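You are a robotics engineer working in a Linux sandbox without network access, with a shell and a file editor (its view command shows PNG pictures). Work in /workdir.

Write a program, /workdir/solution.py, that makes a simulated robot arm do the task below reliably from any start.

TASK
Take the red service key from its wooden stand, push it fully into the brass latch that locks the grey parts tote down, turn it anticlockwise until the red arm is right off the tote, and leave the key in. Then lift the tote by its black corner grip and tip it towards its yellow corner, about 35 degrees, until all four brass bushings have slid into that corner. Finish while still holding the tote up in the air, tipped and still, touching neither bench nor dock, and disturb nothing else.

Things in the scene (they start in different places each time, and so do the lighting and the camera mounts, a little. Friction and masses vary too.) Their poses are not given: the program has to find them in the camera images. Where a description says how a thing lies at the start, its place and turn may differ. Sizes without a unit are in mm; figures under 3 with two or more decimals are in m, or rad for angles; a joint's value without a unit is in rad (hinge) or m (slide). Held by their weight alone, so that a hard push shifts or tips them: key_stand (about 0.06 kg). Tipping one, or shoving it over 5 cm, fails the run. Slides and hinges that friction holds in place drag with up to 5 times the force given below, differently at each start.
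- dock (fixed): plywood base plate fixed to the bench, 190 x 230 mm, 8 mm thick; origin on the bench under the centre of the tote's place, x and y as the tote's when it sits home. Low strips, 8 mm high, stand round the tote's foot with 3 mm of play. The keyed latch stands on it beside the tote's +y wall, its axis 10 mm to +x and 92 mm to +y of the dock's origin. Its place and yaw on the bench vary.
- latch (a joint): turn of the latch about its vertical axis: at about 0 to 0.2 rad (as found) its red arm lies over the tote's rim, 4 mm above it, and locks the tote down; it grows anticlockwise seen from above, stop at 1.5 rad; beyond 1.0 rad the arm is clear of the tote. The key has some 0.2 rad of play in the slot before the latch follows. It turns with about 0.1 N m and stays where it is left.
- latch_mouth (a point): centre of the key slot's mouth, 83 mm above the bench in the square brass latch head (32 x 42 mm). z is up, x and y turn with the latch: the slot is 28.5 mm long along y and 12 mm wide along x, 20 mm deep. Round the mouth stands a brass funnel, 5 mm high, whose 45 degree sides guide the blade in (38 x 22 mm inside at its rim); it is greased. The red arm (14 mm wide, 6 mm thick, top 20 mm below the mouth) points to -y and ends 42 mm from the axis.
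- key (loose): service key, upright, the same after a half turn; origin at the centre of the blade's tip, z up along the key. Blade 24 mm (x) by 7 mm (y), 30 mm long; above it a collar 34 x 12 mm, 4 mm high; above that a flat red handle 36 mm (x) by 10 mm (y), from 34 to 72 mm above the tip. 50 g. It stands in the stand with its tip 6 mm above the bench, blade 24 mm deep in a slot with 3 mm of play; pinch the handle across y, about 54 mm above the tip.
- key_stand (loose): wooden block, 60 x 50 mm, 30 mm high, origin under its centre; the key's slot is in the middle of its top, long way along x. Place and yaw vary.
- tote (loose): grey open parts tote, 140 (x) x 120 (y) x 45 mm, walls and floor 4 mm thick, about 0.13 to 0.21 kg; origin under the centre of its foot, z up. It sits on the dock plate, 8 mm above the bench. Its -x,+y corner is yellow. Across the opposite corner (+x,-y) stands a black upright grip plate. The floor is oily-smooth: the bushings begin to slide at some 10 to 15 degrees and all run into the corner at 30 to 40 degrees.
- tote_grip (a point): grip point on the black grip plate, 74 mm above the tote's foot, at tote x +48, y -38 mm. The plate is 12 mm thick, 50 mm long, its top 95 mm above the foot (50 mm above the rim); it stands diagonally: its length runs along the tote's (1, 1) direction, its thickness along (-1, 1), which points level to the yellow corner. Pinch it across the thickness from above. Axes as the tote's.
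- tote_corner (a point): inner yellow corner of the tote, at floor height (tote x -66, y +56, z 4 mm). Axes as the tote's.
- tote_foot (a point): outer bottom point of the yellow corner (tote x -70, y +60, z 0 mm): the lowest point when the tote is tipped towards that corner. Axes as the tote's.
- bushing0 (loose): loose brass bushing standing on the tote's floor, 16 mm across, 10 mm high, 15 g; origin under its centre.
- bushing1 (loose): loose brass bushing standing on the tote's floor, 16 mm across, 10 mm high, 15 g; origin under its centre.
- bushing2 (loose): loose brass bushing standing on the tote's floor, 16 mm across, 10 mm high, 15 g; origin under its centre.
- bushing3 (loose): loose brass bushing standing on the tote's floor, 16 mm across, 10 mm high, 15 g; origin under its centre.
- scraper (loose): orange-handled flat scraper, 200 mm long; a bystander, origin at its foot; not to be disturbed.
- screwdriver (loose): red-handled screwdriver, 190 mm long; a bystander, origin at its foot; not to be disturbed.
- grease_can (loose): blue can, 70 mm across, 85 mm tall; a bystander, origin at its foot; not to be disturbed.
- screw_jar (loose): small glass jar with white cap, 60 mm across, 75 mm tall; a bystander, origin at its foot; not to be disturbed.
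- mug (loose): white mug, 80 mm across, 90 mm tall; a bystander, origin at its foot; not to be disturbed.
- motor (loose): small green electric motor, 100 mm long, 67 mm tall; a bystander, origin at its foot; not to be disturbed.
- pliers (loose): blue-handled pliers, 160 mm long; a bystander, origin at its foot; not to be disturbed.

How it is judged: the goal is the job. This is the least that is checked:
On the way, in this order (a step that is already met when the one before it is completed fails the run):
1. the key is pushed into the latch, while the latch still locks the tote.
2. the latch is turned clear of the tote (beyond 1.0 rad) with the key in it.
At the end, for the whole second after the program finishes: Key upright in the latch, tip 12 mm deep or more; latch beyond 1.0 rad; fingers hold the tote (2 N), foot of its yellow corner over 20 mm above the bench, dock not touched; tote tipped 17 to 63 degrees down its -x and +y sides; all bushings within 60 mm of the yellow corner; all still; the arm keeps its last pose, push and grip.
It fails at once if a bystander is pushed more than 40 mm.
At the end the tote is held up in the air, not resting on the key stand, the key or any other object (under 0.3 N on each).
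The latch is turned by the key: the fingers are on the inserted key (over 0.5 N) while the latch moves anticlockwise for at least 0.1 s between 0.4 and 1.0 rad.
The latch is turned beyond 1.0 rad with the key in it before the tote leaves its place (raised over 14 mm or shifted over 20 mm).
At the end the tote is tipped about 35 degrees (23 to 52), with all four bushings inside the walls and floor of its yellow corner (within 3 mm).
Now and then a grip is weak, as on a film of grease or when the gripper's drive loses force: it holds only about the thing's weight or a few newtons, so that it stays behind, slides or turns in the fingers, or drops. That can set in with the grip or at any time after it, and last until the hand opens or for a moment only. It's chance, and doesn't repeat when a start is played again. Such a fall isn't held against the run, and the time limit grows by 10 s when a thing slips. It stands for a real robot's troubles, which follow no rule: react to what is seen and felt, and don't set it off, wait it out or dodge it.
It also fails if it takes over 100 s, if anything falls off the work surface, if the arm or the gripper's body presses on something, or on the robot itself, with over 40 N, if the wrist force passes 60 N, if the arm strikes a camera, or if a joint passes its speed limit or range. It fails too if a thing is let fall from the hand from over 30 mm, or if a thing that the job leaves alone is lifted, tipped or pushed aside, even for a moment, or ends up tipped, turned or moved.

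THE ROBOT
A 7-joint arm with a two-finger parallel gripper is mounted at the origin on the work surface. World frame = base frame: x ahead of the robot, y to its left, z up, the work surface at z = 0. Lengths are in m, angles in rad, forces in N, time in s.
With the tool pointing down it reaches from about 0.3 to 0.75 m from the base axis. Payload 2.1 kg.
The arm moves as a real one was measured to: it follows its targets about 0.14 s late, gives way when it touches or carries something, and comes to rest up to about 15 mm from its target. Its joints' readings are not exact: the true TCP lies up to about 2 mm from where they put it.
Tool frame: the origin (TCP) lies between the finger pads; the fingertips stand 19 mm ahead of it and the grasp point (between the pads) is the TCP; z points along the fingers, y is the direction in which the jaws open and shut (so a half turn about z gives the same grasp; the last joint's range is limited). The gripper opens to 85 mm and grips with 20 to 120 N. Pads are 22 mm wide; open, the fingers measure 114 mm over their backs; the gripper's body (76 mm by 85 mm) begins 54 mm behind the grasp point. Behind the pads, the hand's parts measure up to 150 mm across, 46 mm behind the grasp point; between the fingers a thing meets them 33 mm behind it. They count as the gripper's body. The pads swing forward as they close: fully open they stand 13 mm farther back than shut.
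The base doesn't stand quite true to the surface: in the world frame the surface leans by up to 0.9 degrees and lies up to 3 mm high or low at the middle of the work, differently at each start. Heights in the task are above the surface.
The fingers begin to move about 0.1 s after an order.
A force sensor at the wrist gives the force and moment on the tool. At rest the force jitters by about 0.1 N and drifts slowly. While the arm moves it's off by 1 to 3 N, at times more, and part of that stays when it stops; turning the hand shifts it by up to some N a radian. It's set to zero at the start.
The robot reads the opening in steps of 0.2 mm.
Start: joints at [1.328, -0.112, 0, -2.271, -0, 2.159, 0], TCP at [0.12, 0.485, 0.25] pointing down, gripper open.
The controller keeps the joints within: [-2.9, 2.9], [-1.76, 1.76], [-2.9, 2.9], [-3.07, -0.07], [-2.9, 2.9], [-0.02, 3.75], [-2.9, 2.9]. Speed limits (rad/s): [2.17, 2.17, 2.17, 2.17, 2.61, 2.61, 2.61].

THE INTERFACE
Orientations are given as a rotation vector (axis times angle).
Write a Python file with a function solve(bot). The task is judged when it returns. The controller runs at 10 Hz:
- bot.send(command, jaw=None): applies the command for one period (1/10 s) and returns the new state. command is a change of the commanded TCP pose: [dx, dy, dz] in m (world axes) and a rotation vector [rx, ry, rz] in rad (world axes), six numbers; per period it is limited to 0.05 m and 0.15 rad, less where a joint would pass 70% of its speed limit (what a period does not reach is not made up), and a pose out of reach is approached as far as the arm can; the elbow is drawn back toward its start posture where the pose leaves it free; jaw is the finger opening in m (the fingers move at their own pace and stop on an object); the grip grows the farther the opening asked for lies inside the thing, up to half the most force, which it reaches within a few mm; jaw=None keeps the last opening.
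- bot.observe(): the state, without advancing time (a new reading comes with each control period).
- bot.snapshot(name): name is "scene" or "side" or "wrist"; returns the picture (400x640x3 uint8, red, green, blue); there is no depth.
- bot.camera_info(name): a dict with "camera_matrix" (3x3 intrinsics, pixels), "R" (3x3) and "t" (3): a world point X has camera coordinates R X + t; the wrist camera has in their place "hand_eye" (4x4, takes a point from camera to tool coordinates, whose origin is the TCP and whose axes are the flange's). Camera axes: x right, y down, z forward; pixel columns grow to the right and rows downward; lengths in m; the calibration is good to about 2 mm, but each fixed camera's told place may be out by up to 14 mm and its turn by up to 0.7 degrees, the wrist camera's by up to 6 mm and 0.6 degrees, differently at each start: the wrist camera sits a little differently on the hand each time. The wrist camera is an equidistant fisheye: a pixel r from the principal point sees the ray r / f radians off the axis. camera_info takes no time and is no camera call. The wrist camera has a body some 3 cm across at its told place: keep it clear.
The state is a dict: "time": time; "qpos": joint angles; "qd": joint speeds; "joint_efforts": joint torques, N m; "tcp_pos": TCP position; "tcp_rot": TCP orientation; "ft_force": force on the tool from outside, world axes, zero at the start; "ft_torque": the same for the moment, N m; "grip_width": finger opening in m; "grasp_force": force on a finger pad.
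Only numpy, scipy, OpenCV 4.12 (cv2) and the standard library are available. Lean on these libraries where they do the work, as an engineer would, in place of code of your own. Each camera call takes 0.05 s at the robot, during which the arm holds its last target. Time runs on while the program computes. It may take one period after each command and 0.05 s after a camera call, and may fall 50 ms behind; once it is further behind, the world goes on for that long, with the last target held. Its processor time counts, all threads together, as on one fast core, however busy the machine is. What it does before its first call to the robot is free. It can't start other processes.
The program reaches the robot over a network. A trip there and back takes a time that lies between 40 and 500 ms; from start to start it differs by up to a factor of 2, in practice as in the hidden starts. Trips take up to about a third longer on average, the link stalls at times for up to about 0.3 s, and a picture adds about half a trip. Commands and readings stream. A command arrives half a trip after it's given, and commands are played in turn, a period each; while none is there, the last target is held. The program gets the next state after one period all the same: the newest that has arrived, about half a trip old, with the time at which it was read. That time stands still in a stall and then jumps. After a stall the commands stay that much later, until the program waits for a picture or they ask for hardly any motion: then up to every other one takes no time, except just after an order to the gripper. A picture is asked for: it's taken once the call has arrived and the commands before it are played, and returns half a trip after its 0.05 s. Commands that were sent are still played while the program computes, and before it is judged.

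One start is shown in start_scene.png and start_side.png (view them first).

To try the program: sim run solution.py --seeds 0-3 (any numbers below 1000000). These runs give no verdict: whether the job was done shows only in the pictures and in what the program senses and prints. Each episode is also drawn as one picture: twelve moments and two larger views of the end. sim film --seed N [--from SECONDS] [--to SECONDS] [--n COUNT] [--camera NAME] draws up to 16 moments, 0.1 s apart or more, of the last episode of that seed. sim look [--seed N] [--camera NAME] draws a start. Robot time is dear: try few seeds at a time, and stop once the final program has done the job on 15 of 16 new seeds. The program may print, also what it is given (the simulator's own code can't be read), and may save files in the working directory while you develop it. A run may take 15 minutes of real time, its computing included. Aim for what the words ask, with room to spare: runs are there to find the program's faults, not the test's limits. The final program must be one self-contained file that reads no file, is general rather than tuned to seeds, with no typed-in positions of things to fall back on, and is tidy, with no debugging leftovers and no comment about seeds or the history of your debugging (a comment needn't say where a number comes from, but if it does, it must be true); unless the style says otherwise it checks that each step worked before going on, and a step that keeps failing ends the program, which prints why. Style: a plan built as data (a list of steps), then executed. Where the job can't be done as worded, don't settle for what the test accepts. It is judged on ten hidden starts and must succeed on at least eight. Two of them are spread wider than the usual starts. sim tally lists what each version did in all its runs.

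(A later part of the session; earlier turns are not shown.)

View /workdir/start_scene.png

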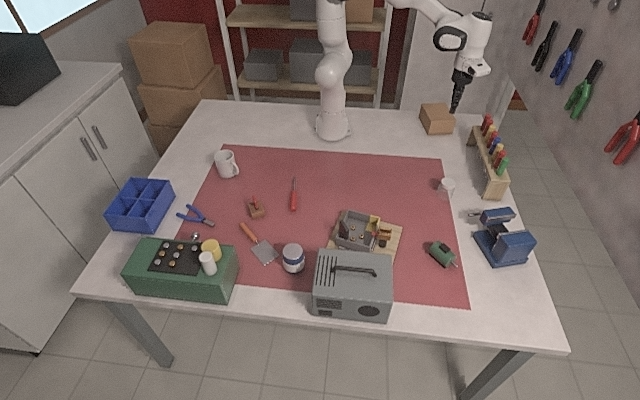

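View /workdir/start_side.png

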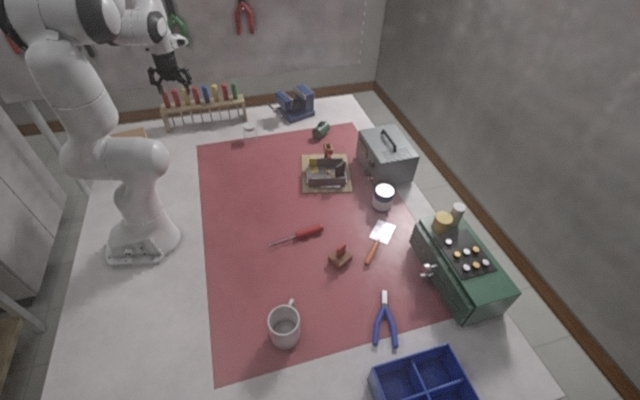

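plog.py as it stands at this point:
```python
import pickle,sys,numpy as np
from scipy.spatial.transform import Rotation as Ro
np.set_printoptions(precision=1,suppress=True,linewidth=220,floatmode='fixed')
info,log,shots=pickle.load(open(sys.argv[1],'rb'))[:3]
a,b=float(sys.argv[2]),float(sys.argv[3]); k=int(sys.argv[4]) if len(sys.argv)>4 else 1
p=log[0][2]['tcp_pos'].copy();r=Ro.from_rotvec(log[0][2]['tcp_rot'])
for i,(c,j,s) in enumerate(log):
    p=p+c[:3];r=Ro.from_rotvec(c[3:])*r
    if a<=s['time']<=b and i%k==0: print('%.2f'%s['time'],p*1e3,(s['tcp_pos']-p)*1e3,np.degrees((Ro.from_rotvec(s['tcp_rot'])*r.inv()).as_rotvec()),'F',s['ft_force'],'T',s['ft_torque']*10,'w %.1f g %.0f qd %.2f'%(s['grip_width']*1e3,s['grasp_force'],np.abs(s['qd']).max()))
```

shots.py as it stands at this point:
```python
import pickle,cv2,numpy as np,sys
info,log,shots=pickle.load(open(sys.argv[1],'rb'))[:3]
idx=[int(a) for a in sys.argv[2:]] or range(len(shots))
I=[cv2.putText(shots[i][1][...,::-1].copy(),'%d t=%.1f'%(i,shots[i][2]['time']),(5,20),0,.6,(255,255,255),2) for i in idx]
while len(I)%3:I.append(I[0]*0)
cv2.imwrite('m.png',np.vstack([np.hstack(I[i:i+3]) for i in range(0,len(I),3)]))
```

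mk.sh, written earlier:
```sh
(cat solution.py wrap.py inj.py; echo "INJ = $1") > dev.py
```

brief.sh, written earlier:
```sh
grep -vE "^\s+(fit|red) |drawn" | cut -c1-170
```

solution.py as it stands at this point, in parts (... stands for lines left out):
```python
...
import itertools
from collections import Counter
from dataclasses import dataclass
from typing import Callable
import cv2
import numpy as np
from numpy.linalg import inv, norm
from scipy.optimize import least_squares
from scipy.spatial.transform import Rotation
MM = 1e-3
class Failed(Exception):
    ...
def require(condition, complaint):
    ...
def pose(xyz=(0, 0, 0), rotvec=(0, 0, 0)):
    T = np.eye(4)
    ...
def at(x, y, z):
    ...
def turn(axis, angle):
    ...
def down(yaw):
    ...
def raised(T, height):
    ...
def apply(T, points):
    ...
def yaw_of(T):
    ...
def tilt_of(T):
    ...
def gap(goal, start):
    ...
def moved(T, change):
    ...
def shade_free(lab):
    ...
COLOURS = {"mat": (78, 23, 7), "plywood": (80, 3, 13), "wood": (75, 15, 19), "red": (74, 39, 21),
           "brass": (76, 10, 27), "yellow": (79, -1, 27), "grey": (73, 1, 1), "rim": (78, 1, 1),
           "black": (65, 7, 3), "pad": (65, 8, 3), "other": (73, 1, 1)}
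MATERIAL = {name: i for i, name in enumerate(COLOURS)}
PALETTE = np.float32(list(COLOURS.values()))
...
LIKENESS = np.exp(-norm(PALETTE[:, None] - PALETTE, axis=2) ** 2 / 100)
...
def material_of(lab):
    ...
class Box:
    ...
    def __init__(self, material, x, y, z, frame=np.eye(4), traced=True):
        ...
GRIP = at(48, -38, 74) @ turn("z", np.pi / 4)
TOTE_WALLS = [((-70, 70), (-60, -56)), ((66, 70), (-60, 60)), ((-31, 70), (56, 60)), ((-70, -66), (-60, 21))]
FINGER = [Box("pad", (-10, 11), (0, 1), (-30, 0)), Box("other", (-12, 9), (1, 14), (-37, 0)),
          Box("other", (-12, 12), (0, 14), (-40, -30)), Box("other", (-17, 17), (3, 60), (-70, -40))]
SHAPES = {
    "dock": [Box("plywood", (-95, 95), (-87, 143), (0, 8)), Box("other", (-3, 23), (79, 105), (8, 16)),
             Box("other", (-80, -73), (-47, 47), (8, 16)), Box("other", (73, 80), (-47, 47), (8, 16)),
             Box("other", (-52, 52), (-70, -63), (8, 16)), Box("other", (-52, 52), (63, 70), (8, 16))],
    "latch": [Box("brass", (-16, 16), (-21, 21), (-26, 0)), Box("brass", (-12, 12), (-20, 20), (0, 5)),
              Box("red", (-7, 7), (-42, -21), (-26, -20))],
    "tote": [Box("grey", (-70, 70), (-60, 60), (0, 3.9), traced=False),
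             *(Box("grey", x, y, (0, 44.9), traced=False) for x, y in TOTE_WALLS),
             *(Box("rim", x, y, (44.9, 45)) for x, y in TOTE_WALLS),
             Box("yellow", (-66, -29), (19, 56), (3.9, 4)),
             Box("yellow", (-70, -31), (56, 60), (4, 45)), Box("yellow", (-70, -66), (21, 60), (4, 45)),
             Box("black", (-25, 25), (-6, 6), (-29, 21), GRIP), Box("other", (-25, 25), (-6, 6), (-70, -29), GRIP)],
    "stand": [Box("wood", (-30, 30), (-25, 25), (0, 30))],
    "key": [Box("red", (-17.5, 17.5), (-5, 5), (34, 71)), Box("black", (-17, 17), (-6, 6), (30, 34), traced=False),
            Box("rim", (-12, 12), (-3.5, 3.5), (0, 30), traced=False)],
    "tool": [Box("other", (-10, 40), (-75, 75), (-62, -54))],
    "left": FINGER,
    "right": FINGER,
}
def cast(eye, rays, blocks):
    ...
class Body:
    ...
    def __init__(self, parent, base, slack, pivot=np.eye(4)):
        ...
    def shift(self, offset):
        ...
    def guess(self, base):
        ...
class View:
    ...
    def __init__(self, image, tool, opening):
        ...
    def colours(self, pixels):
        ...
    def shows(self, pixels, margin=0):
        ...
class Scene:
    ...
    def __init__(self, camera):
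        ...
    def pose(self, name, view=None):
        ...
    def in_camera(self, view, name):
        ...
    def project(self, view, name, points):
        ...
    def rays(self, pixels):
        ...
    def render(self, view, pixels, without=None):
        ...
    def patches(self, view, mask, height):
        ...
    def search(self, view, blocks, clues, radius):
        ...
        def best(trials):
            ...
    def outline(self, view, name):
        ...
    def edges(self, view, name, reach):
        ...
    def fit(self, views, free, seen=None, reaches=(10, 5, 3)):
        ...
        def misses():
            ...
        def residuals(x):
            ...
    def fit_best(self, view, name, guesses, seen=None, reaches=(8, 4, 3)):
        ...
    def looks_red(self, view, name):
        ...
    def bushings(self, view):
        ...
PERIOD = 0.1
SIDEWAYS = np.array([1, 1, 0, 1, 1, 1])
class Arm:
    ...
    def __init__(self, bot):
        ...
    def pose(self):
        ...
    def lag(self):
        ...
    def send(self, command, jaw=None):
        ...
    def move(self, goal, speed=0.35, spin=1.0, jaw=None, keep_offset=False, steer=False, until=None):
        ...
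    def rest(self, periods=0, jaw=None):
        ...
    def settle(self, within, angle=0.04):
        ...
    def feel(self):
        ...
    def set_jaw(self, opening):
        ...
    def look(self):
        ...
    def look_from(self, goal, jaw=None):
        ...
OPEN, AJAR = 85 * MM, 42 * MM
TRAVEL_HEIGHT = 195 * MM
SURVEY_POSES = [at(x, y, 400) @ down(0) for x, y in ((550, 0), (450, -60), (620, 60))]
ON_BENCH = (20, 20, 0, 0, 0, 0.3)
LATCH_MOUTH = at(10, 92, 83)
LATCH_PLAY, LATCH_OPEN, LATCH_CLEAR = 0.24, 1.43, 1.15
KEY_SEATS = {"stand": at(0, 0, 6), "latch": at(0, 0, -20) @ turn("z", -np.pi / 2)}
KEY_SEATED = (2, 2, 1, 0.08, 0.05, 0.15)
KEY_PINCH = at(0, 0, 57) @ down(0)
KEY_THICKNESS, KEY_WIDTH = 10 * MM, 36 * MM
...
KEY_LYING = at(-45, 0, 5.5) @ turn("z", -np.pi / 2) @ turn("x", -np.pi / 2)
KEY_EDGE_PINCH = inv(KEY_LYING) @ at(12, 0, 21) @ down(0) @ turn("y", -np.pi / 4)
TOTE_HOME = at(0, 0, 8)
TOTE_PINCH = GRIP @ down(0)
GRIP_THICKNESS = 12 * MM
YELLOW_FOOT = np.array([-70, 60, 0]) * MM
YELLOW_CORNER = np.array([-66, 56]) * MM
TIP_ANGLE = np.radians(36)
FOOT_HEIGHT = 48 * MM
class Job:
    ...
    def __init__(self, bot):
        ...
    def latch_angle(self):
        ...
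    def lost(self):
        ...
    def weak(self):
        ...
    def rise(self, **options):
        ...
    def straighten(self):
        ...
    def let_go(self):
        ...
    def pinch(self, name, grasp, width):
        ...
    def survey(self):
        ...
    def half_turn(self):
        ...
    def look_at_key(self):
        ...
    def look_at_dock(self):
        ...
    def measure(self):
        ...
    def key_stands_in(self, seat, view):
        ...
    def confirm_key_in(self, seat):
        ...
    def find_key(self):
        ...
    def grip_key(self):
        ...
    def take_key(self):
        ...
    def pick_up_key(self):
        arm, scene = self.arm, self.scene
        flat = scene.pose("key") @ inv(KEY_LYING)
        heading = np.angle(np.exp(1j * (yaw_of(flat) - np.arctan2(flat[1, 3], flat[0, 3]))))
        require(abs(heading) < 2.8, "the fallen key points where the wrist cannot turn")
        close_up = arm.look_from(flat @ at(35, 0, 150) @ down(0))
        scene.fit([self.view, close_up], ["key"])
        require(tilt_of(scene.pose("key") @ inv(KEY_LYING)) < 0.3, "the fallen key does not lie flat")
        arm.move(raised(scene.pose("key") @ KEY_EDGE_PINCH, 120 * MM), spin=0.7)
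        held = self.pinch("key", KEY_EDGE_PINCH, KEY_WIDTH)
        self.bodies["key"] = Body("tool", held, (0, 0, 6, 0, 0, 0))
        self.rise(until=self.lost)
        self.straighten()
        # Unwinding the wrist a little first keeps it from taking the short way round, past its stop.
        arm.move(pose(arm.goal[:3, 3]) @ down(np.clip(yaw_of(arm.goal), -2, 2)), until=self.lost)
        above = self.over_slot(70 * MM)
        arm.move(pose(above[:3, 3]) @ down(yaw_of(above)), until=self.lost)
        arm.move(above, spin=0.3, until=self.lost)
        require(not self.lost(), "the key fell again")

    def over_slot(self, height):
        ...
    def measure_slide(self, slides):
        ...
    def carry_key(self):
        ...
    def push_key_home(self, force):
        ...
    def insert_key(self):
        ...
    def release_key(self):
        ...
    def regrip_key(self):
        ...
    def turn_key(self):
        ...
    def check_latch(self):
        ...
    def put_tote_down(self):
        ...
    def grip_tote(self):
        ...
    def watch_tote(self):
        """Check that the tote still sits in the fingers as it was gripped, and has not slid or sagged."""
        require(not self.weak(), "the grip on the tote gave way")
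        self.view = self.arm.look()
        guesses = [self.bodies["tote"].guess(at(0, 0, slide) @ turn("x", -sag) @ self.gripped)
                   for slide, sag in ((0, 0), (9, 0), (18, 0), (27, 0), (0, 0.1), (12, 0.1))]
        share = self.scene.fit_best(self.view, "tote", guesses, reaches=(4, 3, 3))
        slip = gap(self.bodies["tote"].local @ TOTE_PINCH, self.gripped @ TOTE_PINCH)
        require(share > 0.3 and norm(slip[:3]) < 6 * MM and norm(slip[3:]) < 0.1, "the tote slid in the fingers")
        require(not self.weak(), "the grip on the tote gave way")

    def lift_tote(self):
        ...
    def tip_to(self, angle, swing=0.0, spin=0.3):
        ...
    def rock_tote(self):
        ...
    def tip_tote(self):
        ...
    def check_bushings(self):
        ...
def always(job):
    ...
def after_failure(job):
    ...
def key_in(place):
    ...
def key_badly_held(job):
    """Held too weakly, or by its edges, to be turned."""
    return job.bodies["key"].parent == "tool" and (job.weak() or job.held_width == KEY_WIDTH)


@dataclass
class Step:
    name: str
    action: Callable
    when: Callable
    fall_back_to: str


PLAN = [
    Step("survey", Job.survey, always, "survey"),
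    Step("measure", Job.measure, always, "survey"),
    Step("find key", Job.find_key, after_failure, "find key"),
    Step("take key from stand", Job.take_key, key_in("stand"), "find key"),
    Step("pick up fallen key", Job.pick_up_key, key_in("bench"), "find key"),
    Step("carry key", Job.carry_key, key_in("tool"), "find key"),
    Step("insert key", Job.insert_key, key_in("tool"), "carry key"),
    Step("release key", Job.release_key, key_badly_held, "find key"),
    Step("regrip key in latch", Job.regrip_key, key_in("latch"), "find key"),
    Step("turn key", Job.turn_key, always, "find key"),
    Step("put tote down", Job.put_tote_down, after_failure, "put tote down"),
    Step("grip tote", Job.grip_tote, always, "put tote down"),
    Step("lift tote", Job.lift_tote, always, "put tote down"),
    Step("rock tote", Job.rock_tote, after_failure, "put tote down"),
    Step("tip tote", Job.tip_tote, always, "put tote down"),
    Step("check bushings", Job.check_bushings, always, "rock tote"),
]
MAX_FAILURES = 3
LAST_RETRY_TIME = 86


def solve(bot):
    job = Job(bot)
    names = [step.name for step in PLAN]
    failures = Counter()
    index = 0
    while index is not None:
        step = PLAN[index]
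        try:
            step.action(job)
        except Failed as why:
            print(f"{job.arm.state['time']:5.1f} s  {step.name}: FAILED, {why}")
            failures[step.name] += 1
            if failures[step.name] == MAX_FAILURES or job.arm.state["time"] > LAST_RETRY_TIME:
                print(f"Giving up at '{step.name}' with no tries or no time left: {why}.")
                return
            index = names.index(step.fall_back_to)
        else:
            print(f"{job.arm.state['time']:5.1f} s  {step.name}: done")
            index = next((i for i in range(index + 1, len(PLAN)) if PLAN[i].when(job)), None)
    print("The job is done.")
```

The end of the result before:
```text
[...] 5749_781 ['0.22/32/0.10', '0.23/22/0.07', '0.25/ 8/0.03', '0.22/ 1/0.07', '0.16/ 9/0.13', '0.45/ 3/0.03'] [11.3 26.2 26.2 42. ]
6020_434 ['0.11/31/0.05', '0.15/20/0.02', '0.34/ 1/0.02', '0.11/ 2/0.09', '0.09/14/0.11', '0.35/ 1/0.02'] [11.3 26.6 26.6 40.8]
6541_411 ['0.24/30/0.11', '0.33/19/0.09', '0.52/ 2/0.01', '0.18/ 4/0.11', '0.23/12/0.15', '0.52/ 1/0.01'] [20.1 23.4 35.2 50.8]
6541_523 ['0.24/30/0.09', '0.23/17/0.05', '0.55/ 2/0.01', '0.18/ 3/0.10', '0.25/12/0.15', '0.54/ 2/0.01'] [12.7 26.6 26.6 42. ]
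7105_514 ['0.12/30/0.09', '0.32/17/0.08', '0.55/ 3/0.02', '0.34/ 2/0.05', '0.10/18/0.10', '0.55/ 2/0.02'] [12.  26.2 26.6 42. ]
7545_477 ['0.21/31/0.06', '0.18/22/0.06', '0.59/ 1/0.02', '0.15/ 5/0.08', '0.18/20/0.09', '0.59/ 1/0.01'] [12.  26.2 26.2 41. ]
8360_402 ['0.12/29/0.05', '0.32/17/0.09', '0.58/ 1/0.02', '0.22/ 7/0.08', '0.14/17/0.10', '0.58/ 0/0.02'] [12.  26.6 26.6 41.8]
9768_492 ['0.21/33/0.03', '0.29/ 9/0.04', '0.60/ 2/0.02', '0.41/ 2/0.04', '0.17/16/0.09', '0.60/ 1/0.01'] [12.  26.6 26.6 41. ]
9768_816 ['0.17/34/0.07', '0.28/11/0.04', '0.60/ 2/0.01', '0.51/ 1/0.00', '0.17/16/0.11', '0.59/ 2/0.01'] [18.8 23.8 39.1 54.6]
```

```bash
cd /workdir; python3 - <<'E'
s=open('solution.py').read()
s=s.replace("require(share > 0.3 and norm(slip[:3]) < 6 * MM","require(share > 0.25 and norm(slip[:3]) < 7 * MM")
s=s.replace('''        require(abs(heading) < 2.8,''','''        in_tote = (inv(scene.pose("tote")) @ flat)[:2, 3]
        require(np.any(np.abs(in_tote) > (70 * MM, 60 * MM)), "the key lies in the tote, where the hand has no room")
        require(abs(heading) < 2.8,''')
s=s.replace("    fall_back_to: str\n","    fall_back_to: str\n    tries: int = 4\n").replace('always, "rock tote"),','always, "rock tote", tries=3),').replace("MAX_FAILURES = 3\n","").replace("== MAX_FAILURES","== step.tries")
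open('solution.py','w').write(s)
E
python3 plog.py data/r_1407_621.pkl 16.5 21 2 | cut -c1-150
sh mk.sh "('carry key', 8, 0.0104, 1)"; sim run dev.py --seeds 18 | sh brief.sh;sh mk.sh "('turn key', 10, 0.03, 6)"; sim run dev.py --seeds 19 | sh brief.sh; sh mk.sh "('insert key', 3, 0.016, 2)"; sim run dev.py --seeds 20 | sh brief.sh; sh mk.sh "('tip tote', 15, 0.0125, 1)"; sim run dev.py --seeds 21 | sh brief.sh
```

```text
16.57 [ 455.0 -414.1   57.4] [ 1.0  3.3 -0.3] [0.5 0.2 0.7] F [0.4 0.0 0.6] T [0.1 1.0 0.2] w 41.4 g 0 qd 0.01
16.74 [ 455.0 -414.1   57.4] [ 1.0  3.3 -0.3] [0.5 0.2 0.7] F [ 0.4 -0.0  0.7] T [0.2 0.9 0.1] w 16.2 g 0 qd 0.01
16.97 [ 455.0 -414.1   57.4] [ 1.2  3.1 -0.3] [0.5 0.1 0.7] F [0.3 0.0 1.6] T [0.4 1.2 0.1] w 9.2 g 59 qd 0.01
17.14 [ 455.0 -414.1   64.0] [ 1.2  3.1 -7.0] [0.5 0.1 0.7] F [0.2 0.0 1.8] T [0.6 1.5 0.2] w 9.2 g 59 qd 0.01
17.38 [ 455.0 -414.1   77.4] [  1.2   3.1 -20.3] [0.5 0.1 0.7] F [0.2 0.3 2.5] T [1.1 1.8 0.1] w 9.2 g 59 qd 0.01
17.57 [ 455.0 -414.1   90.7] [  1.2   3.1 -33.6] [0.5 0.1 0.7] F [0.0 0.2 1.5] T [0.7 1.4 0.1] w 9.2 g 59 qd 0.01
17.77 [ 455.0 -414.1   97.4] [  2.0   2.4 -37.9] [ 0.3 -0.0  0.7] F [ 1.0  0.4 -0.1] T [0.5 1.2 0.1] w 9.2 g 58 qd 0.06
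17.96 [ 455.0 -413.9  103.9] [  2.9   1.6 -34.3] [ 0.2 -0.2  0.7] F [ 0.1  1.1 -1.4] T [0.6 1.4 0.2] w 9.2 g 63 qd 0.13
18.15 [ 455.0 -413.9  103.9] [  3.1   1.4 -20.5] [ 0.1 -0.3  0.7] F [ 1.8 -0.7 -0.3] T [0.5 1.6 0.1] w 9.2 g 63 qd 0.11
18.38 [ 455.0 -413.9  103.9] [  3.2   1.7 -10.8] [ 0.1 -0.4  0.7] F [ 0.6  0.3 -0.7] T [0.6 1.3 0.3] w 9.2 g 63 qd 0.06
18.50 [ 455.0 -413.9  103.9] [ 3.3  1.7 -8.4] [ 0.1 -0.4  0.7] F [ 0.3 -0.2  0.7] T [0.4 1.3 0.1] w 9.2 g 63 qd 0.02
18.76 [ 454.4 -413.8  100.4] [ 3.7  1.6 -4.7] [ 0.1 -0.5  0.7] F [ 0.3 -0.1  0.1] T [0.4 1.3 0.2] w 9.2 g 63 qd 0.00
18.97 [ 453.9 -413.6   92.2] [4.2 1.5 3.4] [ 0.1 -0.7  0.7] F [ 0.3 -0.0  0.2] T [0.3 1.3 0.1] w 9.2 g 63 qd 0.00
19.12 [ 453.4 -413.5   82.9] [ 4.5  1.4 12.6] [ 0.1 -0.7  0.7] F [ 0.3 -0.1 -0.1] T [0.5 1.0 0.2] w 9.2 g 63 qd 0.01
19.37 [ 452.9 -413.4   73.6] [ 4.4  1.4 21.1] [ 0.1 -0.7  0.7] F [ 0.2 -0.1  0.1] T [0.4 1.0 0.2] w 9.2 g 63 qd 0.02
19.52 [ 452.6 -413.3   64.3] [ 3.2  2.5 25.8] [ 0.3 -0.5  0.7] F [ 0.6 -0.5 -0.2] T [0.6 1.0 0.2] w 9.2 g 63 qd 0.07
19.77 [ 452.6 -413.5   58.5] [ 2.4  2.6 24.6] [ 0.4 -0.3  0.7] F [0.2 0.6 5.1] T [2.2 2.8 0.1] w 9.2 g 64 qd 0.02
19.96 [ 452.7 -413.6   57.4] [ 2.5  2.6 25.2] [ 0.3 -0.3  0.7] F [-0.9  1.2  9.4] T [5.1 6.1 0.1] w 9.2 g 65 qd 0.01
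20.18 [ 452.7 -413.6   57.4] [ 1.6  3.3 14.0] [ 0.4 -0.1  0.7] F [ 1.5 -0.4 -0.4] T [0.3 0.6 0.2] w 9.2 g 63 qd 0.20
20.36 [ 452.7 -413.6   57.4] [0.9 3.3 2.2] [0.4 0.0 0.7] F [0.7 0.2 0.2] T [0.6 1.4 0.2] w 13.8 g 0 qd 0.01
20.52 [ 452.7 -413.6   57.4] [0.5 3.6 1.3] [0.4 0.1 0.7] F [ 0.5 -0.0  0.1] T [0.5 1.0 0.2] w 38.5 g 0 qd 0.01
20.74 [ 452.7 -413.6   57.4] [0.5 3.8 1.0] [0.5 0.1 0.7] F [0.6 0.2 0.2] T [0.3 0.9 0.1] w 42.0 g 0 qd 0.00
20.95 [ 452.7 -413.6   77.0] [  0.6   3.8 -18.7] [0.5 0.1 0.7] F [0.6 0.1 0.4] T [0.3 0.9 0.2] w 42.0 g 0 qd 0.00
seed 18: stopped at 100.01 s: out of time (100.01 s, 0.82 s of it while the program computed)
  peaks (forces smoothed over 0.04 s; joint_speed as a share of its limit): {'wrist_N': 17.64, 'joint_speed': 0.62}
  printed:
       best stand 0.97 [ -18.6 -294.6    0.    -0.    -0.  -311.3]
      4.5 s  survey: done
     12.9 s  measure: done
     19.0 s  take key from stand: done
    INJECT
     22.1 s  carry key: FAILED, the key fell
     26.3 s  find key: done
     39.5 s  pick up fallen key: FAILED, the arm does not reach the key
     49.1 s  find key: done
     74.3 s  pick up fallen key: done
       best key 0.51 [-29.4  -0.   54.9 176.2 176.2  72.7]
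     76.3 s  carry key: done
       push 7.5 [ 3.3 -1.3  0.9 -0.7 -2.   0.1]
     83.0 s  insert key: done
     91.3 s  release key: done
       push 0.2 [ 0.   0.2 -0.2 -1.9 -0.9  0.8]
    y", line 418, in move
        self.send(moved(self.goal, offset * (1 if keep_offset or steer else 1 - share)), jaw)
        ~~~~~~~~~^^^^^^^^^^^^^^^^^^^^^^^^^^^^^^^^^^^^^^^^^^^^^^^^^^^^^^^^^^^^^^^^^^^^^^^^^^^^
      File "/workdir/dev.py", line 403, in send
        self.state = self.bot.send(gap(command, self.command), jaw)
                     ~~~~~~~~~~~~~^^^^^^^^^^^^^^^^^^^^^^^^^^^^^^^^^
      File "/workdir/dev.py", line 903, in send
        st=bot.send(c,jaw); s.log.append((np.array(c),jaw,st)); return st
    Over: ended
    
    data/r_4511_936.pkl
1 run
seed 19: ran (81.37 s, 1.61 s of it while the program computed)
  peaks (forces smoothed over 0.04 s; joint_speed as a share of its limit): {'wrist_N': 12.15, 'joint_speed': 0.52}
  printed:
       best stand 0.95 [  12.2 -113.7    0.     0.     0.    -7. ]
      4.4 s  survey: done
     12.2 s  measure: done
     18.4 s  take key from stand: done
       best key 0.48 [ 0.3  0.   1.2 -0.   0.   0. ]
     22.2 s  carry key: done
       push 6.1 [ 4.3  0.6 -0.8 -0.3 -0.2 -0. ]
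     28.3 s  insert key: done
    INJECT
       best latch 0.49 [11.5 91.  83.   0.   0.  66.9]
     35.8 s  turn key: FAILED, the red arm is not clear of the tote
     40.0 s  find key: done
       push 7.4 [ 0.7  0.3 -0.7 -2.8  2.6  7.1]
     48.9 s  regrip key in latch: done
       best latch 0.62 [ 11.5  91.   83.    0.    0.  145.7]
     56.0 s  turn key: done
     63.5 s  grip tote: done
       best tote 0.67 [-0.6  0.3  1.2  1.7 -0.7 -0.7]
     66.1 s  lift tote: done
       best tote 0.6 [-1.4 -0.5  1.1  0.9  0.6 -0.5]
    tote tipped 36 degrees, its foot 47 mm above the bench
     71.3 s  tip tote: done
    bushings at [16. 24. 32. 48.] mm from the yellow corner
     71.3 s  check bushings: FAILED, not all four bushings are seen close in the corner
     75.1 s  rock tote: done
       best tote 0.58 [-1.6 -0.6  1.9  1.4  0.8 -0.4]
    tote tipped 36 degrees, its foot 48 mm above the bench
     79.8 s  tip tote: done
    bushings at [11. 26. 27. 42.] mm from the yellow corner
     79.8 s  check bushings: done
    The job is done.
    data/r_5791_722.pkl
1 run
seed 20: ran (72.58 s, 1.26 s of it while the program computed)
  peaks (forces smoothed over 0.04 s; joint_speed as a share of its limit): {'wrist_N': 16.89, 'joint_speed': 0.55}
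  printed:
       best stand 0.92 [ -61.5 -280.     0.     0.     0.   -70.6]
      4.5 s  survey: done
     12.5 s  measure: done
     18.5 s  take key from stand: done
       best key 0.35 [ 1.8 -0.   3.5 -0.  -0.   0. ]
     22.7 s  carry key: done
    INJECT
       push 0.5 [-4.5 -2.7 53.4 -1.   0.7 -0.1]
     24.2 s  insert key: FAILED, the key slipped out of the fingers
     25.0 s  carry key: FAILED, the key fell
     34.7 s  find key: done
       push 7.6 [ 6.3  1.4 -2.1 -3.4  9.1  2.4]
     41.9 s  regrip key in latch: done
       best latch 0.79 [ 10.3  92.1  83.    0.    0.  143.9]
     49.8 s  turn key: done
     54.4 s  grip tote: done
       best tote 0.66 [ 0.7  0.4  0.3  1.2  0.1 -0.5]
     57.1 s  lift tote: done
       best tote 0.58 [-0.5 -0.7  1.3  0.8  1.8  0. ]
    tote tipped 36 degrees, its foot 45 mm above the bench
     62.3 s  tip tote: done
    bushings at [19. 23. 39. 56.] mm from the yellow corner
     62.3 s  check bushings: FAILED, not all four bushings are seen close in the corner
     66.3 s  rock tote: done
       best tote 0.57 [ 0.5  0.1 -0.1  0.6  0.5 -0.3]
    tote tipped 36 degrees, its foot 49 mm above the bench
     71.0 s  tip tote: done
    bushings at [19. 23. 39. 55.] mm from the yellow corner
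     71.0 s  check bushings: done
    The job is done.
    data/r_6298_631.pkl
1 run
seed 21: ran (71.81 s, 1.71 s of it while the program computed)
  peaks (forces smoothed over 0.04 s; joint_speed as a share of its limit): {'wrist_N': 16.36, 'joint_speed': 0.54}
  printed:
       best stand 0.9 [  63.5 -395.5    0.     0.     0.    37.4]
      4.6 s  survey: done
     12.5 s  measure: done
     18.9 s  take key from stand: done
       best key 0.5 [ 0.3  0.   1.9  0.   0.  -0. ]
     23.1 s  carry key: done
       push 6.2 [ 3.7 -0.4 -3.3 -0.1  0.2 -0.1]
     29.6 s  insert key: done
       best latch 0.63 [ 11.2  91.6  83.    0.    0.  143.4]
     38.1 s  turn key: done
     43.1 s  grip tote: done
       best tote 0.67 [ 1.8  0.5  1.1  2.4 -0.1 -0.4]
     45.8 s  lift tote: done
    INJECT
     47.9 s  tip tote: FAILED, the grip on the tote gave way
       best tote 0.78 [-8.7 -1.2 12.6 -0.2  6.9  0.9]
     56.5 s  put tote down: done
     61.5 s  grip tote: done
       best tote 0.65 [-1.4  0.3  2.6  2.4  0.5 -0.3]
     64.4 s  lift tote: done
       best tote 0.61 [-0.7  0.6  1.   1.7 -0.4 -0.5]
    tote tipped 36 degrees, its foot 48 mm above the bench
     70.1 s  tip tote: done
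    bushings at [12. 27. 27. 41.] mm from the yellow corner
     70.1 s  check bushings: done
    The job is done.
    data/r_6630_625.pkl
1 run
```

```bash
cd /workdir; python3 shots.py data/r_4511_936.pkl 3 4 6; python3 plog.py data/r_4511_936.pkl 26 76 5 | cut -c1-125; python3 -c "
import pickle,numpy as np,glob
for f in sorted(glob.glob('data/r_*')):
  l=pickle.load(open(f,'rb'))[1]
  q=np.array([s['qpos'] for c,j,s in l if s['grasp_force']>20 and .0105<s['grip_width']<.014])
  if len(q):print(f,q[:,4].min().round(2),q[:,4].max().round(2),q[:,5].max().round(2))"
```

View /workdir/m.png

```text
26.60 [541.5  -6.5 305.5] [ 4.0  5.4 -3.4] [ 0.6 -0.1 -3.5] F [0.6 0.1 0.2] T [ 0.3  0.9 -0.2] w 85.0 g 0 qd 0.00
27.15 [528.3  -5.7 269.8] [16.2  4.6 31.1] [  0.6   0.0 -21.3] F [ 1.1 -0.2  0.0] T [ 0.4  0.3 -0.1] w 85.0 g 0 qd 0.48
27.63 [511.9  -4.7 225.1] [20.6  3.6 43.2] [  0.4   0.6 -29.1] F [ 1.0  0.6 -0.3] T [ 0.2  0.1 -0.2] w 85.0 g 0 qd 0.90
28.12 [495.4  -3.7 180.4] [20.6  2.4 46.6] [  0.5   0.5 -31.2] F [-0.5 -0.4  0.2] T [-0.0  0.0 -0.0] w 85.0 g 0 qd 0.93
28.67 [484.4  -3.0 150.6] [11.1  1.0 30.7] [  0.6   0.3 -19.5] F [ 0.2  0.3 -0.0] T [-0.1 -0.4 -0.0] w 85.0 g 0 qd 0.95
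29.15 [483.9  -3.0 149.1] [0.4 0.3 2.8] [ 0.6  0.4 -2.8] F [ 0.5 -0.4  0.1] T [ 0.1 -0.6  0.2] w 85.0 g 0 qd 0.27
30.15 [484.0  -4.2 148.6] [-0.5  1.4  1.6] [ 2.7  0.8 -1.2] F [ 0.2 -0.4  0.1] T [ 0.1 -0.6  0.0] w 85.0 g 0 qd 0.00
30.73 [485.2 -12.9 145.1] [-0.2  4.4  4.8] [15.6  3.5 -0.4] F [ 0.3  0.2 -0.1] T [ 1.1 -0.6 -0.1] w 85.0 g 0 qd 0.61
31.24 [486.4 -22.8 141.0] [-0.5  8.7  5.2] [18.3  3.7 -0.2] F [ 0.6 -0.2  0.6] T [6.5 0.7 0.3] w 85.0 g 0 qd 0.84
31.73 [486.9 -26.8 128.6] [-8.2  3.0 11.4] [9.0 2.3 0.0] F [-0.3 -0.6 -0.4] T [11.2  1.9  0.1] w 85.0 g 0 qd 0.59
32.24 [486.9 -26.8  74.4] [-6.9  0.9 54.2] [1.1 0.7 0.3] F [ 0.4 -0.8  1.0] T [12.3  1.7  0.4] w 68.1 g 0 qd 0.32
32.72 [486.9 -26.8  74.4] [-8.7 -1.5 -4.0] [ 0.6  1.5 -0.3] F [ 0.5 -0.6 -0.7] T [13.8  2.1  0.2] w 56.1 g 0 qd 0.08
33.23 [486.9 -26.8  74.4] [-4.1 -1.0 -1.7] [ 0.3  1.0 -0.0] F [-0.3 -0.4  0.2] T [13.3  2.2  0.3] w 56.1 g 0 qd 0.06
33.73 [487.2 -26.7  73.0] [-3.1 -1.5  0.4] [0.2 0.8 0.2] F [-0.0 -0.5  0.1] T [13.3  2.2  0.4] w 56.1 g 0 qd 0.05
34.23 [488.4 -26.0  49.6] [-3.1 -2.2 24.3] [0.2 1.0 0.5] F [ 0.3 -0.7  0.3] T [13.3  2.3  0.3] w 56.1 g 0 qd 0.05
34.74 [489.9 -25.6  23.5] [-9.1 -0.8 30.0] [0.9 1.4 0.0] F [-1.1 -1.5  0.0] T [13.4  2.1  0.1] w 56.1 g 0 qd 0.16
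35.19 [491.1 -25.7  19.4] [-9.3 -0.4  9.6] [ 0.9  1.4 -0.3] F [-0.2 -1.1 -0.6] T [13.4  2.3  0.3] w 56.1 g 0 qd 0.15
35.69 [491.1 -25.7  19.4] [-5.5 -0.1  4.7] [ 0.8  0.9 -0.2] F [-1.1 -1.2  2.4] T [12.8  1.8  0.1] w 56.1 g 0 qd 0.04
36.23 [491.8 -26.4  15.0] [-4.9  0.2  9.3] [ 0.9  0.6 -0.2] F [-0.6 -1.0  2.5] T [12.7  1.8 -0.0] w 56.1 g 0 qd 0.04
36.70 [491.8 -26.4  15.0] [-3.9  0.3  8.9] [1.0 0.4 0.0] F [-2.7 -1.6  5.7] T [11.9  1.3 -0.6] w 56.1 g 0 qd 0.03
37.16 [490.7 -26.9  10.9] [-2.1  0.5 13.4] [ 1.1 -0.0  0.2] F [-3.9 -1.8  6.5] T [11.4  2.2 -0.9] w 56.1 g 0 qd 0.03
37.73 [490.7 -26.9  10.9] [-1.4  0.2 13.3] [ 1.0 -0.1  0.4] F [-5.6 -2.4  9.3] T [10.6  1.8 -1.5] w 56.1 g 0 qd 0.03
38.23 [488.6 -27.0   6.5] [ 1.4  0.4 17.8] [ 1.0 -0.7  0.9] F [-6.0 -2.3 11.3] T [10.2  0.7 -1.7] w 56.1 g 0 qd 0.02
38.74 [485.6 -27.2   2.2] [ 4.6  0.8 21.9] [ 1.1 -1.4  1.4] F [-6.5 -2.5 12.4] T [10.2  0.8 -1.7] w 56.1 g 0 qd 0.02
39.23 [485.6 -27.2   2.2] [ 3.5  1.9 21.2] [ 1.3 -1.4  0.9] F [-7.8 -2.6 15.2] T [ 9.7  0.3 -2.0] w 56.1 g 0 qd 0.05
39.73 [485.6 -27.2   2.2] [ 3.0  2.5 21.0] [ 1.3 -1.5  0.7] F [-8.6 -2.7 15.3] T [ 9.4  0.8 -2.1] w 56.1 g 0 qd 0.02
40.20 [485.6 -27.2   2.2] [ 2.9  2.5 20.9] [ 1.4 -1.5  0.6] F [-8.6 -2.8 15.4] T [ 9.4  0.8 -2.2] w 75.8 g 0 qd 0.02
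40.75 [485.6 -27.2  51.0] [  2.8   2.6 -28.0] [ 1.4 -1.6  0.6] F [-8.5 -2.6 15.2] T [ 9.4  0.8 -2.2] w 76.0 g 0 qd 0.01
41.23 [485.6 -27.2 148.6] [   1.2   -0.4 -115.8] [ 0.2 -0.5  0.2] F [ 0.2 -0.3 -2.2] T [14.5  2.6 -0.1] w 76.0 g 0 qd 0.27
41.67 [485.7 -27.2 178.3] [ 15.4  -2.0 -56.8] [-2.1 -1.0 -0.0] F [ 1.8 -1.6 -0.5] T [13.7  1.9  0.5] w 76.0 g 0 qd 0.51
42.22 [485.9 -27.1 182.1] [ 8.3  1.5 -7.6] [-11.2  -2.6  -0.1] F [ 0.0 -0.8  0.7] T [13.8  2.3  0.4] w 76.0 g 0 qd 0.11
42.68 [486.3 -27.0 186.9] [  8.1   0.6 -12.7] [-16.1  -2.4  -0.6] F [-0.4 -0.2  0.6] T [11.9  1.3  0.3] w 76.0 g 0 qd 0.45
43.22 [486.7 -26.9 191.7] [  6.4   0.3 -10.7] [-15.1  -1.9  -0.7] F [-0.2 -1.0  0.0] T [7.8 0.8 0.3] w 76.0 g 0 qd 0.56
43.67 [486.9 -26.8 194.8] [  3.5   1.0 -10.6] [-11.7  -1.0  -0.6] F [ 0.2 -0.5 -0.2] T [ 4.2 -0.2  0.3] w 76.0 g 0 qd 0.62
44.24 [486.9 -26.8 195.0] [ 0.8 -0.2 -8.9] [-2.0 -0.1 -0.3] F [ 0.3 -0.2 -0.1] T [ 1.0 -0.4  0.4] w 76.0 g 0 qd 0.20
44.75 [486.9 -26.8 195.0] [ 0.9 -0.5 -8.1] [-1.0 -0.0 -0.3] F [-0.1 -0.3 -0.0] T [ 0.6 -0.5  0.1] w 76.0 g 0 qd 0.08
45.25 [486.9 -26.8 195.0] [ 1.0 -0.4 -7.9] [-1.0 -0.0 -0.3] F [-0.2 -0.1  0.1] T [ 0.7 -0.5 -0.1] w 76.0 g 0 qd 0.07
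45.74 [490.1 -25.8 201.4] [ -2.2  -1.4 -14.2] [-1.0  0.0  5.4] F [-0.2 -0.0 -0.1] T [ 0.7 -0.4  0.0] w 76.0 g 0 qd 0.06
46.23 [504.2 -21.0 230.1] [-14.9  -6.5 -39.9] [-0.7  0.2 28.4] F [ 0.6 -0.7 -0.9] T [ 0.3 -0.3  0.2] w 85.0 g 0 qd 0.41
46.73 [519.9 -15.7 262.1] [-17.0  -6.9 -46.3] [-0.8  0.3 34.2] F [-0.3 -0.2 -0.8] T [ 0.4 -0.1  0.1] w 85.0 g 0 qd 0.99
47.21 [535.6 -10.4 294.0] [-18.2  -7.3 -46.8] [-0.8  0.3 35.7] F [-0.6  0.1 -0.2] T [0.5 0.1 0.0] w 85.0 g 0 qd 1.00
47.71 [543.5  -7.8 310.0] [-13.2  -4.6 -28.0] [-0.9 -0.1 21.5] F [ 1.2 -0.6 -0.0] T [0.6 0.7 0.1] w 85.0 g 0 qd 1.00
48.22 [543.5  -7.8 310.0] [-5.3 -1.3 -3.5] [-0.9 -0.5  2.8] F [ 0.7 -0.4  0.3] T [ 0.7  0.8 -0.1] w 85.0 g 0 qd 0.25
49.34 [541.8  -7.7 305.5] [-2.4 -1.6  1.0] [-0.8 -0.5 -1.6] F [ 0.4 -0.1  0.1] T [ 0.9  0.9 -0.0] w 85.0 g 0 qd 0.00
49.81 [528.5  -7.1 269.7] [10.9 -1.1 35.7] [ -0.8  -0.6 -23.7] F [ 0.5 -0.0  0.2] T [ 0.8  0.8 -0.3] w 85.0 g 0 qd 0.22
50.34 [511.9  -6.3 224.9] [18.9 -1.2 48.9] [ -1.1   0.0 -31.0] F [ 0.3  0.8 -1.0] T [ 0.6  0.5 -0.0] w 85.0 g 0 qd 0.97
50.85 [495.2  -5.5 180.2] [18.1 -1.3 48.0] [ -1.1   0.0 -30.6] F [ 0.1  0.3 -0.2] T [0.3 0.1 0.2] w 85.0 g 0 qd 0.99
51.33 [484.1  -5.0 150.3] [12.9 -1.3 34.9] [ -0.9   0.1 -22.1] F [ 0.1 -1.4  0.8] T [ 0.3 -0.3  0.2] w 85.0 g 0 qd 0.99
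51.86 [483.6  -5.0 148.8] [ 0.4 -0.9  3.0] [-0.6  0.4 -2.4] F [-0.4 -0.2  0.4] T [ 0.4 -0.7  0.3] w 85.0 g 0 qd 0.29
52.94 [483.8  -6.1 148.5] [-0.5  0.2  1.5] [ 1.6  0.9 -0.5] F [-0.3 -0.4  0.1] T [ 0.4 -0.6 -0.0] w 85.0 g 0 qd 0.00
53.45 [485.1 -14.4 145.8] [-0.1  5.3  3.6] [15.0  3.7  0.4] F [ 1.3 -0.9  0.0] T [ 1.0 -0.5  0.1] w 85.0 g 0 qd 0.66
53.86 [486.6 -23.8 142.7] [-0.6  8.2  4.9] [22.3  5.2  0.4] F [-0.6 -1.3  0.5] T [4.6 0.2 0.2] w 85.0 g 0 qd 0.95
54.37 [487.3 -27.6 130.7] [-6.9  4.2 11.8] [11.8  3.0  0.4] F [ 1.0 -0.9  0.6] T [10.2  1.8  0.3] w 85.0 g 0 qd 0.73
54.85 [487.3 -27.6  76.5] [-6.9  1.5 61.3] [1.7 0.9 0.4] F [ 0.0 -0.5  0.6] T [12.5  1.9  0.4] w 83.7 g 0 qd 0.18
55.42 [487.3 -27.6  76.5] [-8.7 -1.5 -4.5] [ 0.6  1.5 -0.3] F [-0.3 -1.2 -0.7] T [13.7  2.1  0.4] w 56.1 g 0 qd 0.08
55.87 [487.3 -27.6  76.5] [-4.2 -0.9 -2.1] [ 0.3  1.0 -0.0] F [-0.1 -0.8  0.2] T [13.2  2.1  0.3] w 56.1 g 0 qd 0.07
56.44 [487.6 -27.5  75.1] [-3.0 -1.4  0.1] [0.2 0.8 0.2] F [-0.3 -0.9 -0.0] T [13.4  2.2  0.3] w 56.1 g 0 qd 0.05
56.93 [488.7 -26.8  51.8] [-3.0 -2.1 24.0] [0.2 1.0 0.5] F [-0.1 -1.3 -0.0] T [13.3  2.2  0.2] w 56.1 g 0 qd 0.05
57.43 [490.1 -26.4  25.6] [-9.0 -0.8 30.5] [0.9 1.4 0.0] F [ 0.5 -0.4  0.1] T [13.3  2.2  0.2] w 56.1 g 0 qd 0.16
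57.92 [491.4 -26.5  21.5] [-9.1 -0.4  8.4] [ 0.9  1.4 -0.3] F [-0.4 -1.1  0.2] T [13.3  2.2  0.2] w 56.1 g 0 qd 0.14
58.41 [491.4 -26.5  21.5] [-6.5 -0.8  1.6] [ 0.5  1.1 -0.2] F [-1.2 -1.1  0.7] T [12.8  3.0 -0.2] w 56.1 g 0 qd 0.04
58.93 [492.5 -26.6  19.6] [-6.2 -1.0  4.2] [ 0.5  1.1 -0.2] F [-1.6 -1.1  0.4] T [12.7  3.1 -0.1] w 56.1 g 0 qd 0.04
59.41 [492.5 -26.6  19.6] [-5.2 -1.2  4.1] [0.5 0.9 0.0] F [-3.1 -1.8  2.2] T [12.2  3.5 -0.8] w 56.1 g 0 qd 0.03
59.89 [492.1 -26.3  17.5] [-3.9 -1.7  6.5] [0.4 0.7 0.3] F [-3.2 -2.1  2.7] T [12.0  3.8 -0.8] w 56.1 g 0 qd 0.03
60.45 [492.1 -26.3  17.5] [-3.1 -1.8  6.5] [0.4 0.6 0.4] F [-4.0 -2.4  4.2] T [11.4  3.7 -1.1] w 56.1 g 0 qd 0.02
60.92 [490.4 -25.7  15.2] [-0.9 -2.6  8.9] [0.3 0.2 0.9] F [-4.2 -2.5  4.3] T [11.2  3.7 -1.3] w 56.1 g 0 qd 0.02
61.42 [490.4 -25.7  15.2] [-0.6 -2.7  8.9] [0.2 0.2 0.9] F [-5.3 -2.7  5.7] T [10.6  3.5 -1.7] w 56.1 g 0 qd 0.02
61.94 [488.1 -25.0  12.9] [ 1.9 -3.5 11.2] [ 0.1 -0.3  1.3] F [-5.4 -3.0  6.3] T [10.6  3.3 -1.5] w 56.1 g 0 qd 0.03
62.44 [488.1 -25.0  12.9] [ 0.3 -2.8 10.6] [ 0.3 -0.3  0.6] F [-5.8 -3.2  7.8] T [ 9.8  3.3 -2.2] w 56.1 g 0 qd 0.02
62.95 [488.1 -25.0  12.9] [ 0.2 -2.8 10.6] [ 0.3 -0.4  0.6] F [-5.7 -3.2  7.7] T [ 9.8  3.4 -2.1] w 47.7 g 0 qd 0.01
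63.44 [488.0 -25.0  18.0] [ 0.3 -2.9  5.9] [ 0.2 -0.4  0.5] F [-5.4 -2.8  7.6] T [ 8.9  3.2 -2.1] w 33.1 g 59 qd 0.01
63.93 [487.7 -26.3 104.0] [  0.6  -1.6 -80.0] [ 0.1 -0.6  0.0] F [-5.2 -2.9  5.8] T [11.0  3.7 -1.7] w 33.1 g 59 qd 0.02
64.31 [487.3 -27.5 189.9] [   5.5    0.2 -144.7] [-0.5 -0.3 -0.6] F [ 0.4 -0.5 -2.8] T [15.4  2.9  0.1] w 33.1 g 59 qd 0.39
64.92 [487.3 -27.6 195.0] [ 13.2  -0.7 -21.6] [-4.8 -1.7 -0.2] F [ 0.2 -0.8  1.3] T [13.9  2.5  0.3] w 33.1 g 59 qd 0.36
65.43 [487.3 -27.6 195.0] [ 6.8  1.9 -6.7] [-14.3  -2.9  -0.4] F [-0.2 -0.3  0.3] T [14.1  2.6  0.2] w 33.1 g 59 qd 0.23
65.94 [487.3 -27.6 195.0] [ 7.4  0.7 -6.6] [-15.3  -2.5  -0.6] F [-0.4  0.2  0.1] T [10.7  1.5  0.3] w 33.1 g 59 qd 0.48
66.36 [487.3 -27.6 195.0] [ 5.8  1.3 -6.3] [-16.9  -2.5  -0.5] F [ 0.2 -0.1  0.4] T [7.6 0.9 0.4] w 33.1 g 59 qd 0.57
66.93 [487.3 -27.6 195.0] [ 1.0  0.8 -8.3] [-8.1 -0.5 -0.4] F [ 0.4 -0.3 -0.3] T [ 3.2 -0.1  0.2] w 33.1 g 59 qd 0.51
67.38 [487.3 -27.6 195.0] [-0.1 -0.7 -8.5] [-1.6 -0.0 -0.3] F [-0.1 -0.2 -0.4] T [ 0.7 -0.5 -0.0] w 33.1 g 59 qd 0.16
67.89 [487.3 -27.6 195.0] [-0.1 -0.1 -8.1] [-1.0 -0.0 -0.3] F [-0.0 -0.4 -0.6] T [ 0.5 -0.5  0.2] w 33.1 g 59 qd 0.08
68.44 [487.3 -27.6 195.0] [-0.1 -0.3 -7.8] [-1.0 -0.0 -0.3] F [ 0.3 -0.8 -0.6] T [ 0.7 -0.4  0.2] w 33.1 g 59 qd 0.06
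68.92 [488.2 -19.7 194.9] [-1.0 -8.2 -7.6] [-1.0 -0.0  2.5] F [ 0.1 -0.6 -0.7] T [ 0.7 -0.5  0.1] w 33.1 g 59 qd 0.05
69.44 [495.4  43.7 193.8] [ -8.2 -70.0  -6.5] [-0.8  0.1 24.5] F [-0.1 -0.6 -0.6] T [ 0.2 -0.3  0.2] w 33.1 g 59 qd 0.07
69.94 [504.5 122.9 192.6] [ -14.6 -105.7   -2.8] [-0.8 -0.1 36.7] F [-0.2 -0.3 -1.1] T [ 0.2 -0.3 -0.0] w 33.1 g 59 qd 1.20
70.39 [513.5 202.1 191.3] [ -17.9 -114.4    0.6] [-0.9 -0.5 39.9] F [-0.0  1.8  0.6] T [0.2 0.4 0.0] w 33.1 g 59 qd 1.27
70.92 [521.7 273.4 190.1] [ -16.5 -101.4    0.1] [-0.4 -0.6 35.1] F [ 0.3  1.2 -0.5] T [0.2 0.7 0.1] w 33.1 g 59 qd 1.24
71.45 [523.5 289.3 189.9] [-10.1 -34.6  -1.0] [ 0.4  0.5 12.3] F [0.8 1.1 0.5] T [ 1.0  0.9 -0.1] w 33.1 g 59 qd 0.97
71.92 [523.5 289.3 189.9] [-4.6 -1.6 -3.4] [1.6 7.5 1.3] F [ 0.3 -0.0 -0.6] T [ 0.9  0.7 -0.0] w 33.1 g 59 qd 0.09
72.41 [523.5 289.3 189.9] [ 4.9  2.4 -4.1] [ 2.0 12.3  0.6] F [ 1.5 -0.6  0.1] T [ 0.9  2.1 -0.3] w 33.1 g 59 qd 0.33
72.92 [523.5 289.3 189.9] [ 8.2  4.5 -9.0] [ 1.5 12.2  0.5] F [ 0.0  0.0 -0.2] T [ 1.3  5.1 -0.1] w 33.1 g 59 qd 0.41
73.43 [523.5 289.3 189.9] [ 7.8  3.1 -8.7] [ 1.0 11.8  0.3] F [0.5 0.1 0.6] T [ 1.9  8.2 -0.1] w 33.1 g 59 qd 0.62
73.92 [523.5 289.3 189.9] [ 7.2  2.2 -9.1] [ 0.7 11.6  0.2] F [ 1.0 -0.0 -0.1] T [ 2.2 10.8 -0.2] w 33.1 g 59 qd 0.76
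74.44 [523.5 289.3 191.6] [  5.9   3.2 -11.7] [0.2 5.8 0.4] F [-0.3 -0.2 -0.6] T [ 2.5 13.2 -0.1] w 33.1 g 59 qd 0.66
74.89 [523.5 289.3 189.9] [  5.0   3.6 -10.5] [-0.1  1.7  0.5] F [ 1.0  0.4 -0.4] T [ 2.7 14.2 -0.2] w 33.1 g 59 qd 0.13
75.43 [523.5 289.3 189.9] [ 5.8  3.3 -6.3] [0.0 1.2 0.4] F [ 0.9  0.0 -0.3] T [ 2.5 14.2 -0.2] w 33.1 g 59 qd 0.02
data/r_0094_432.pkl -0.88 0.0 2.49
data/r_0516_430.pkl -0.93 0.02 2.51
data/r_0879_549.pkl -1.12 0.02 2.74
data/r_1363_424.pkl -1.01 -0.0 2.58
data/r_1407_621.pkl -0.87 -0.01 2.48
data/r_2859_482.pkl -1.58 0.0 2.89
data/r_3947_411.pkl -0.85 -0.0 2.45
data/r_4341_422.pkl -0.83 0.02 2.53
data/r_5175_478.pkl -1.65 0.01 2.89
data/r_5324_427.pkl -0.73 -0.01 2.38
data/r_5749_412.pkl -1.14 -0.0 2.8
data/r_5749_781.pkl -1.13 0.0 2.81
data/r_5791_722.pkl -1.25 -0.01 2.76
data/r_6020_434.pkl -0.9 -0.02 2.91
data/r_6298_631.pkl -1.64 -0.02 3.22
data/r_6541_411.pkl -0.68 -0.01 2.33
data/r_6541_523.pkl -1.31 -0.01 2.86
data/r_6630_625.pkl -0.89 -0.0 2.51
data/r_7105_514.pkl -0.9 0.01 2.53
data/r_7545_477.pkl -0.88 -0.01 2.47
data/r_8360_402.pkl -0.94 -0.01 2.52
data/r_9768_492.pkl -0.98 0.0 2.57
data/r_9768_816.pkl -0.98 0.0 2.56
```

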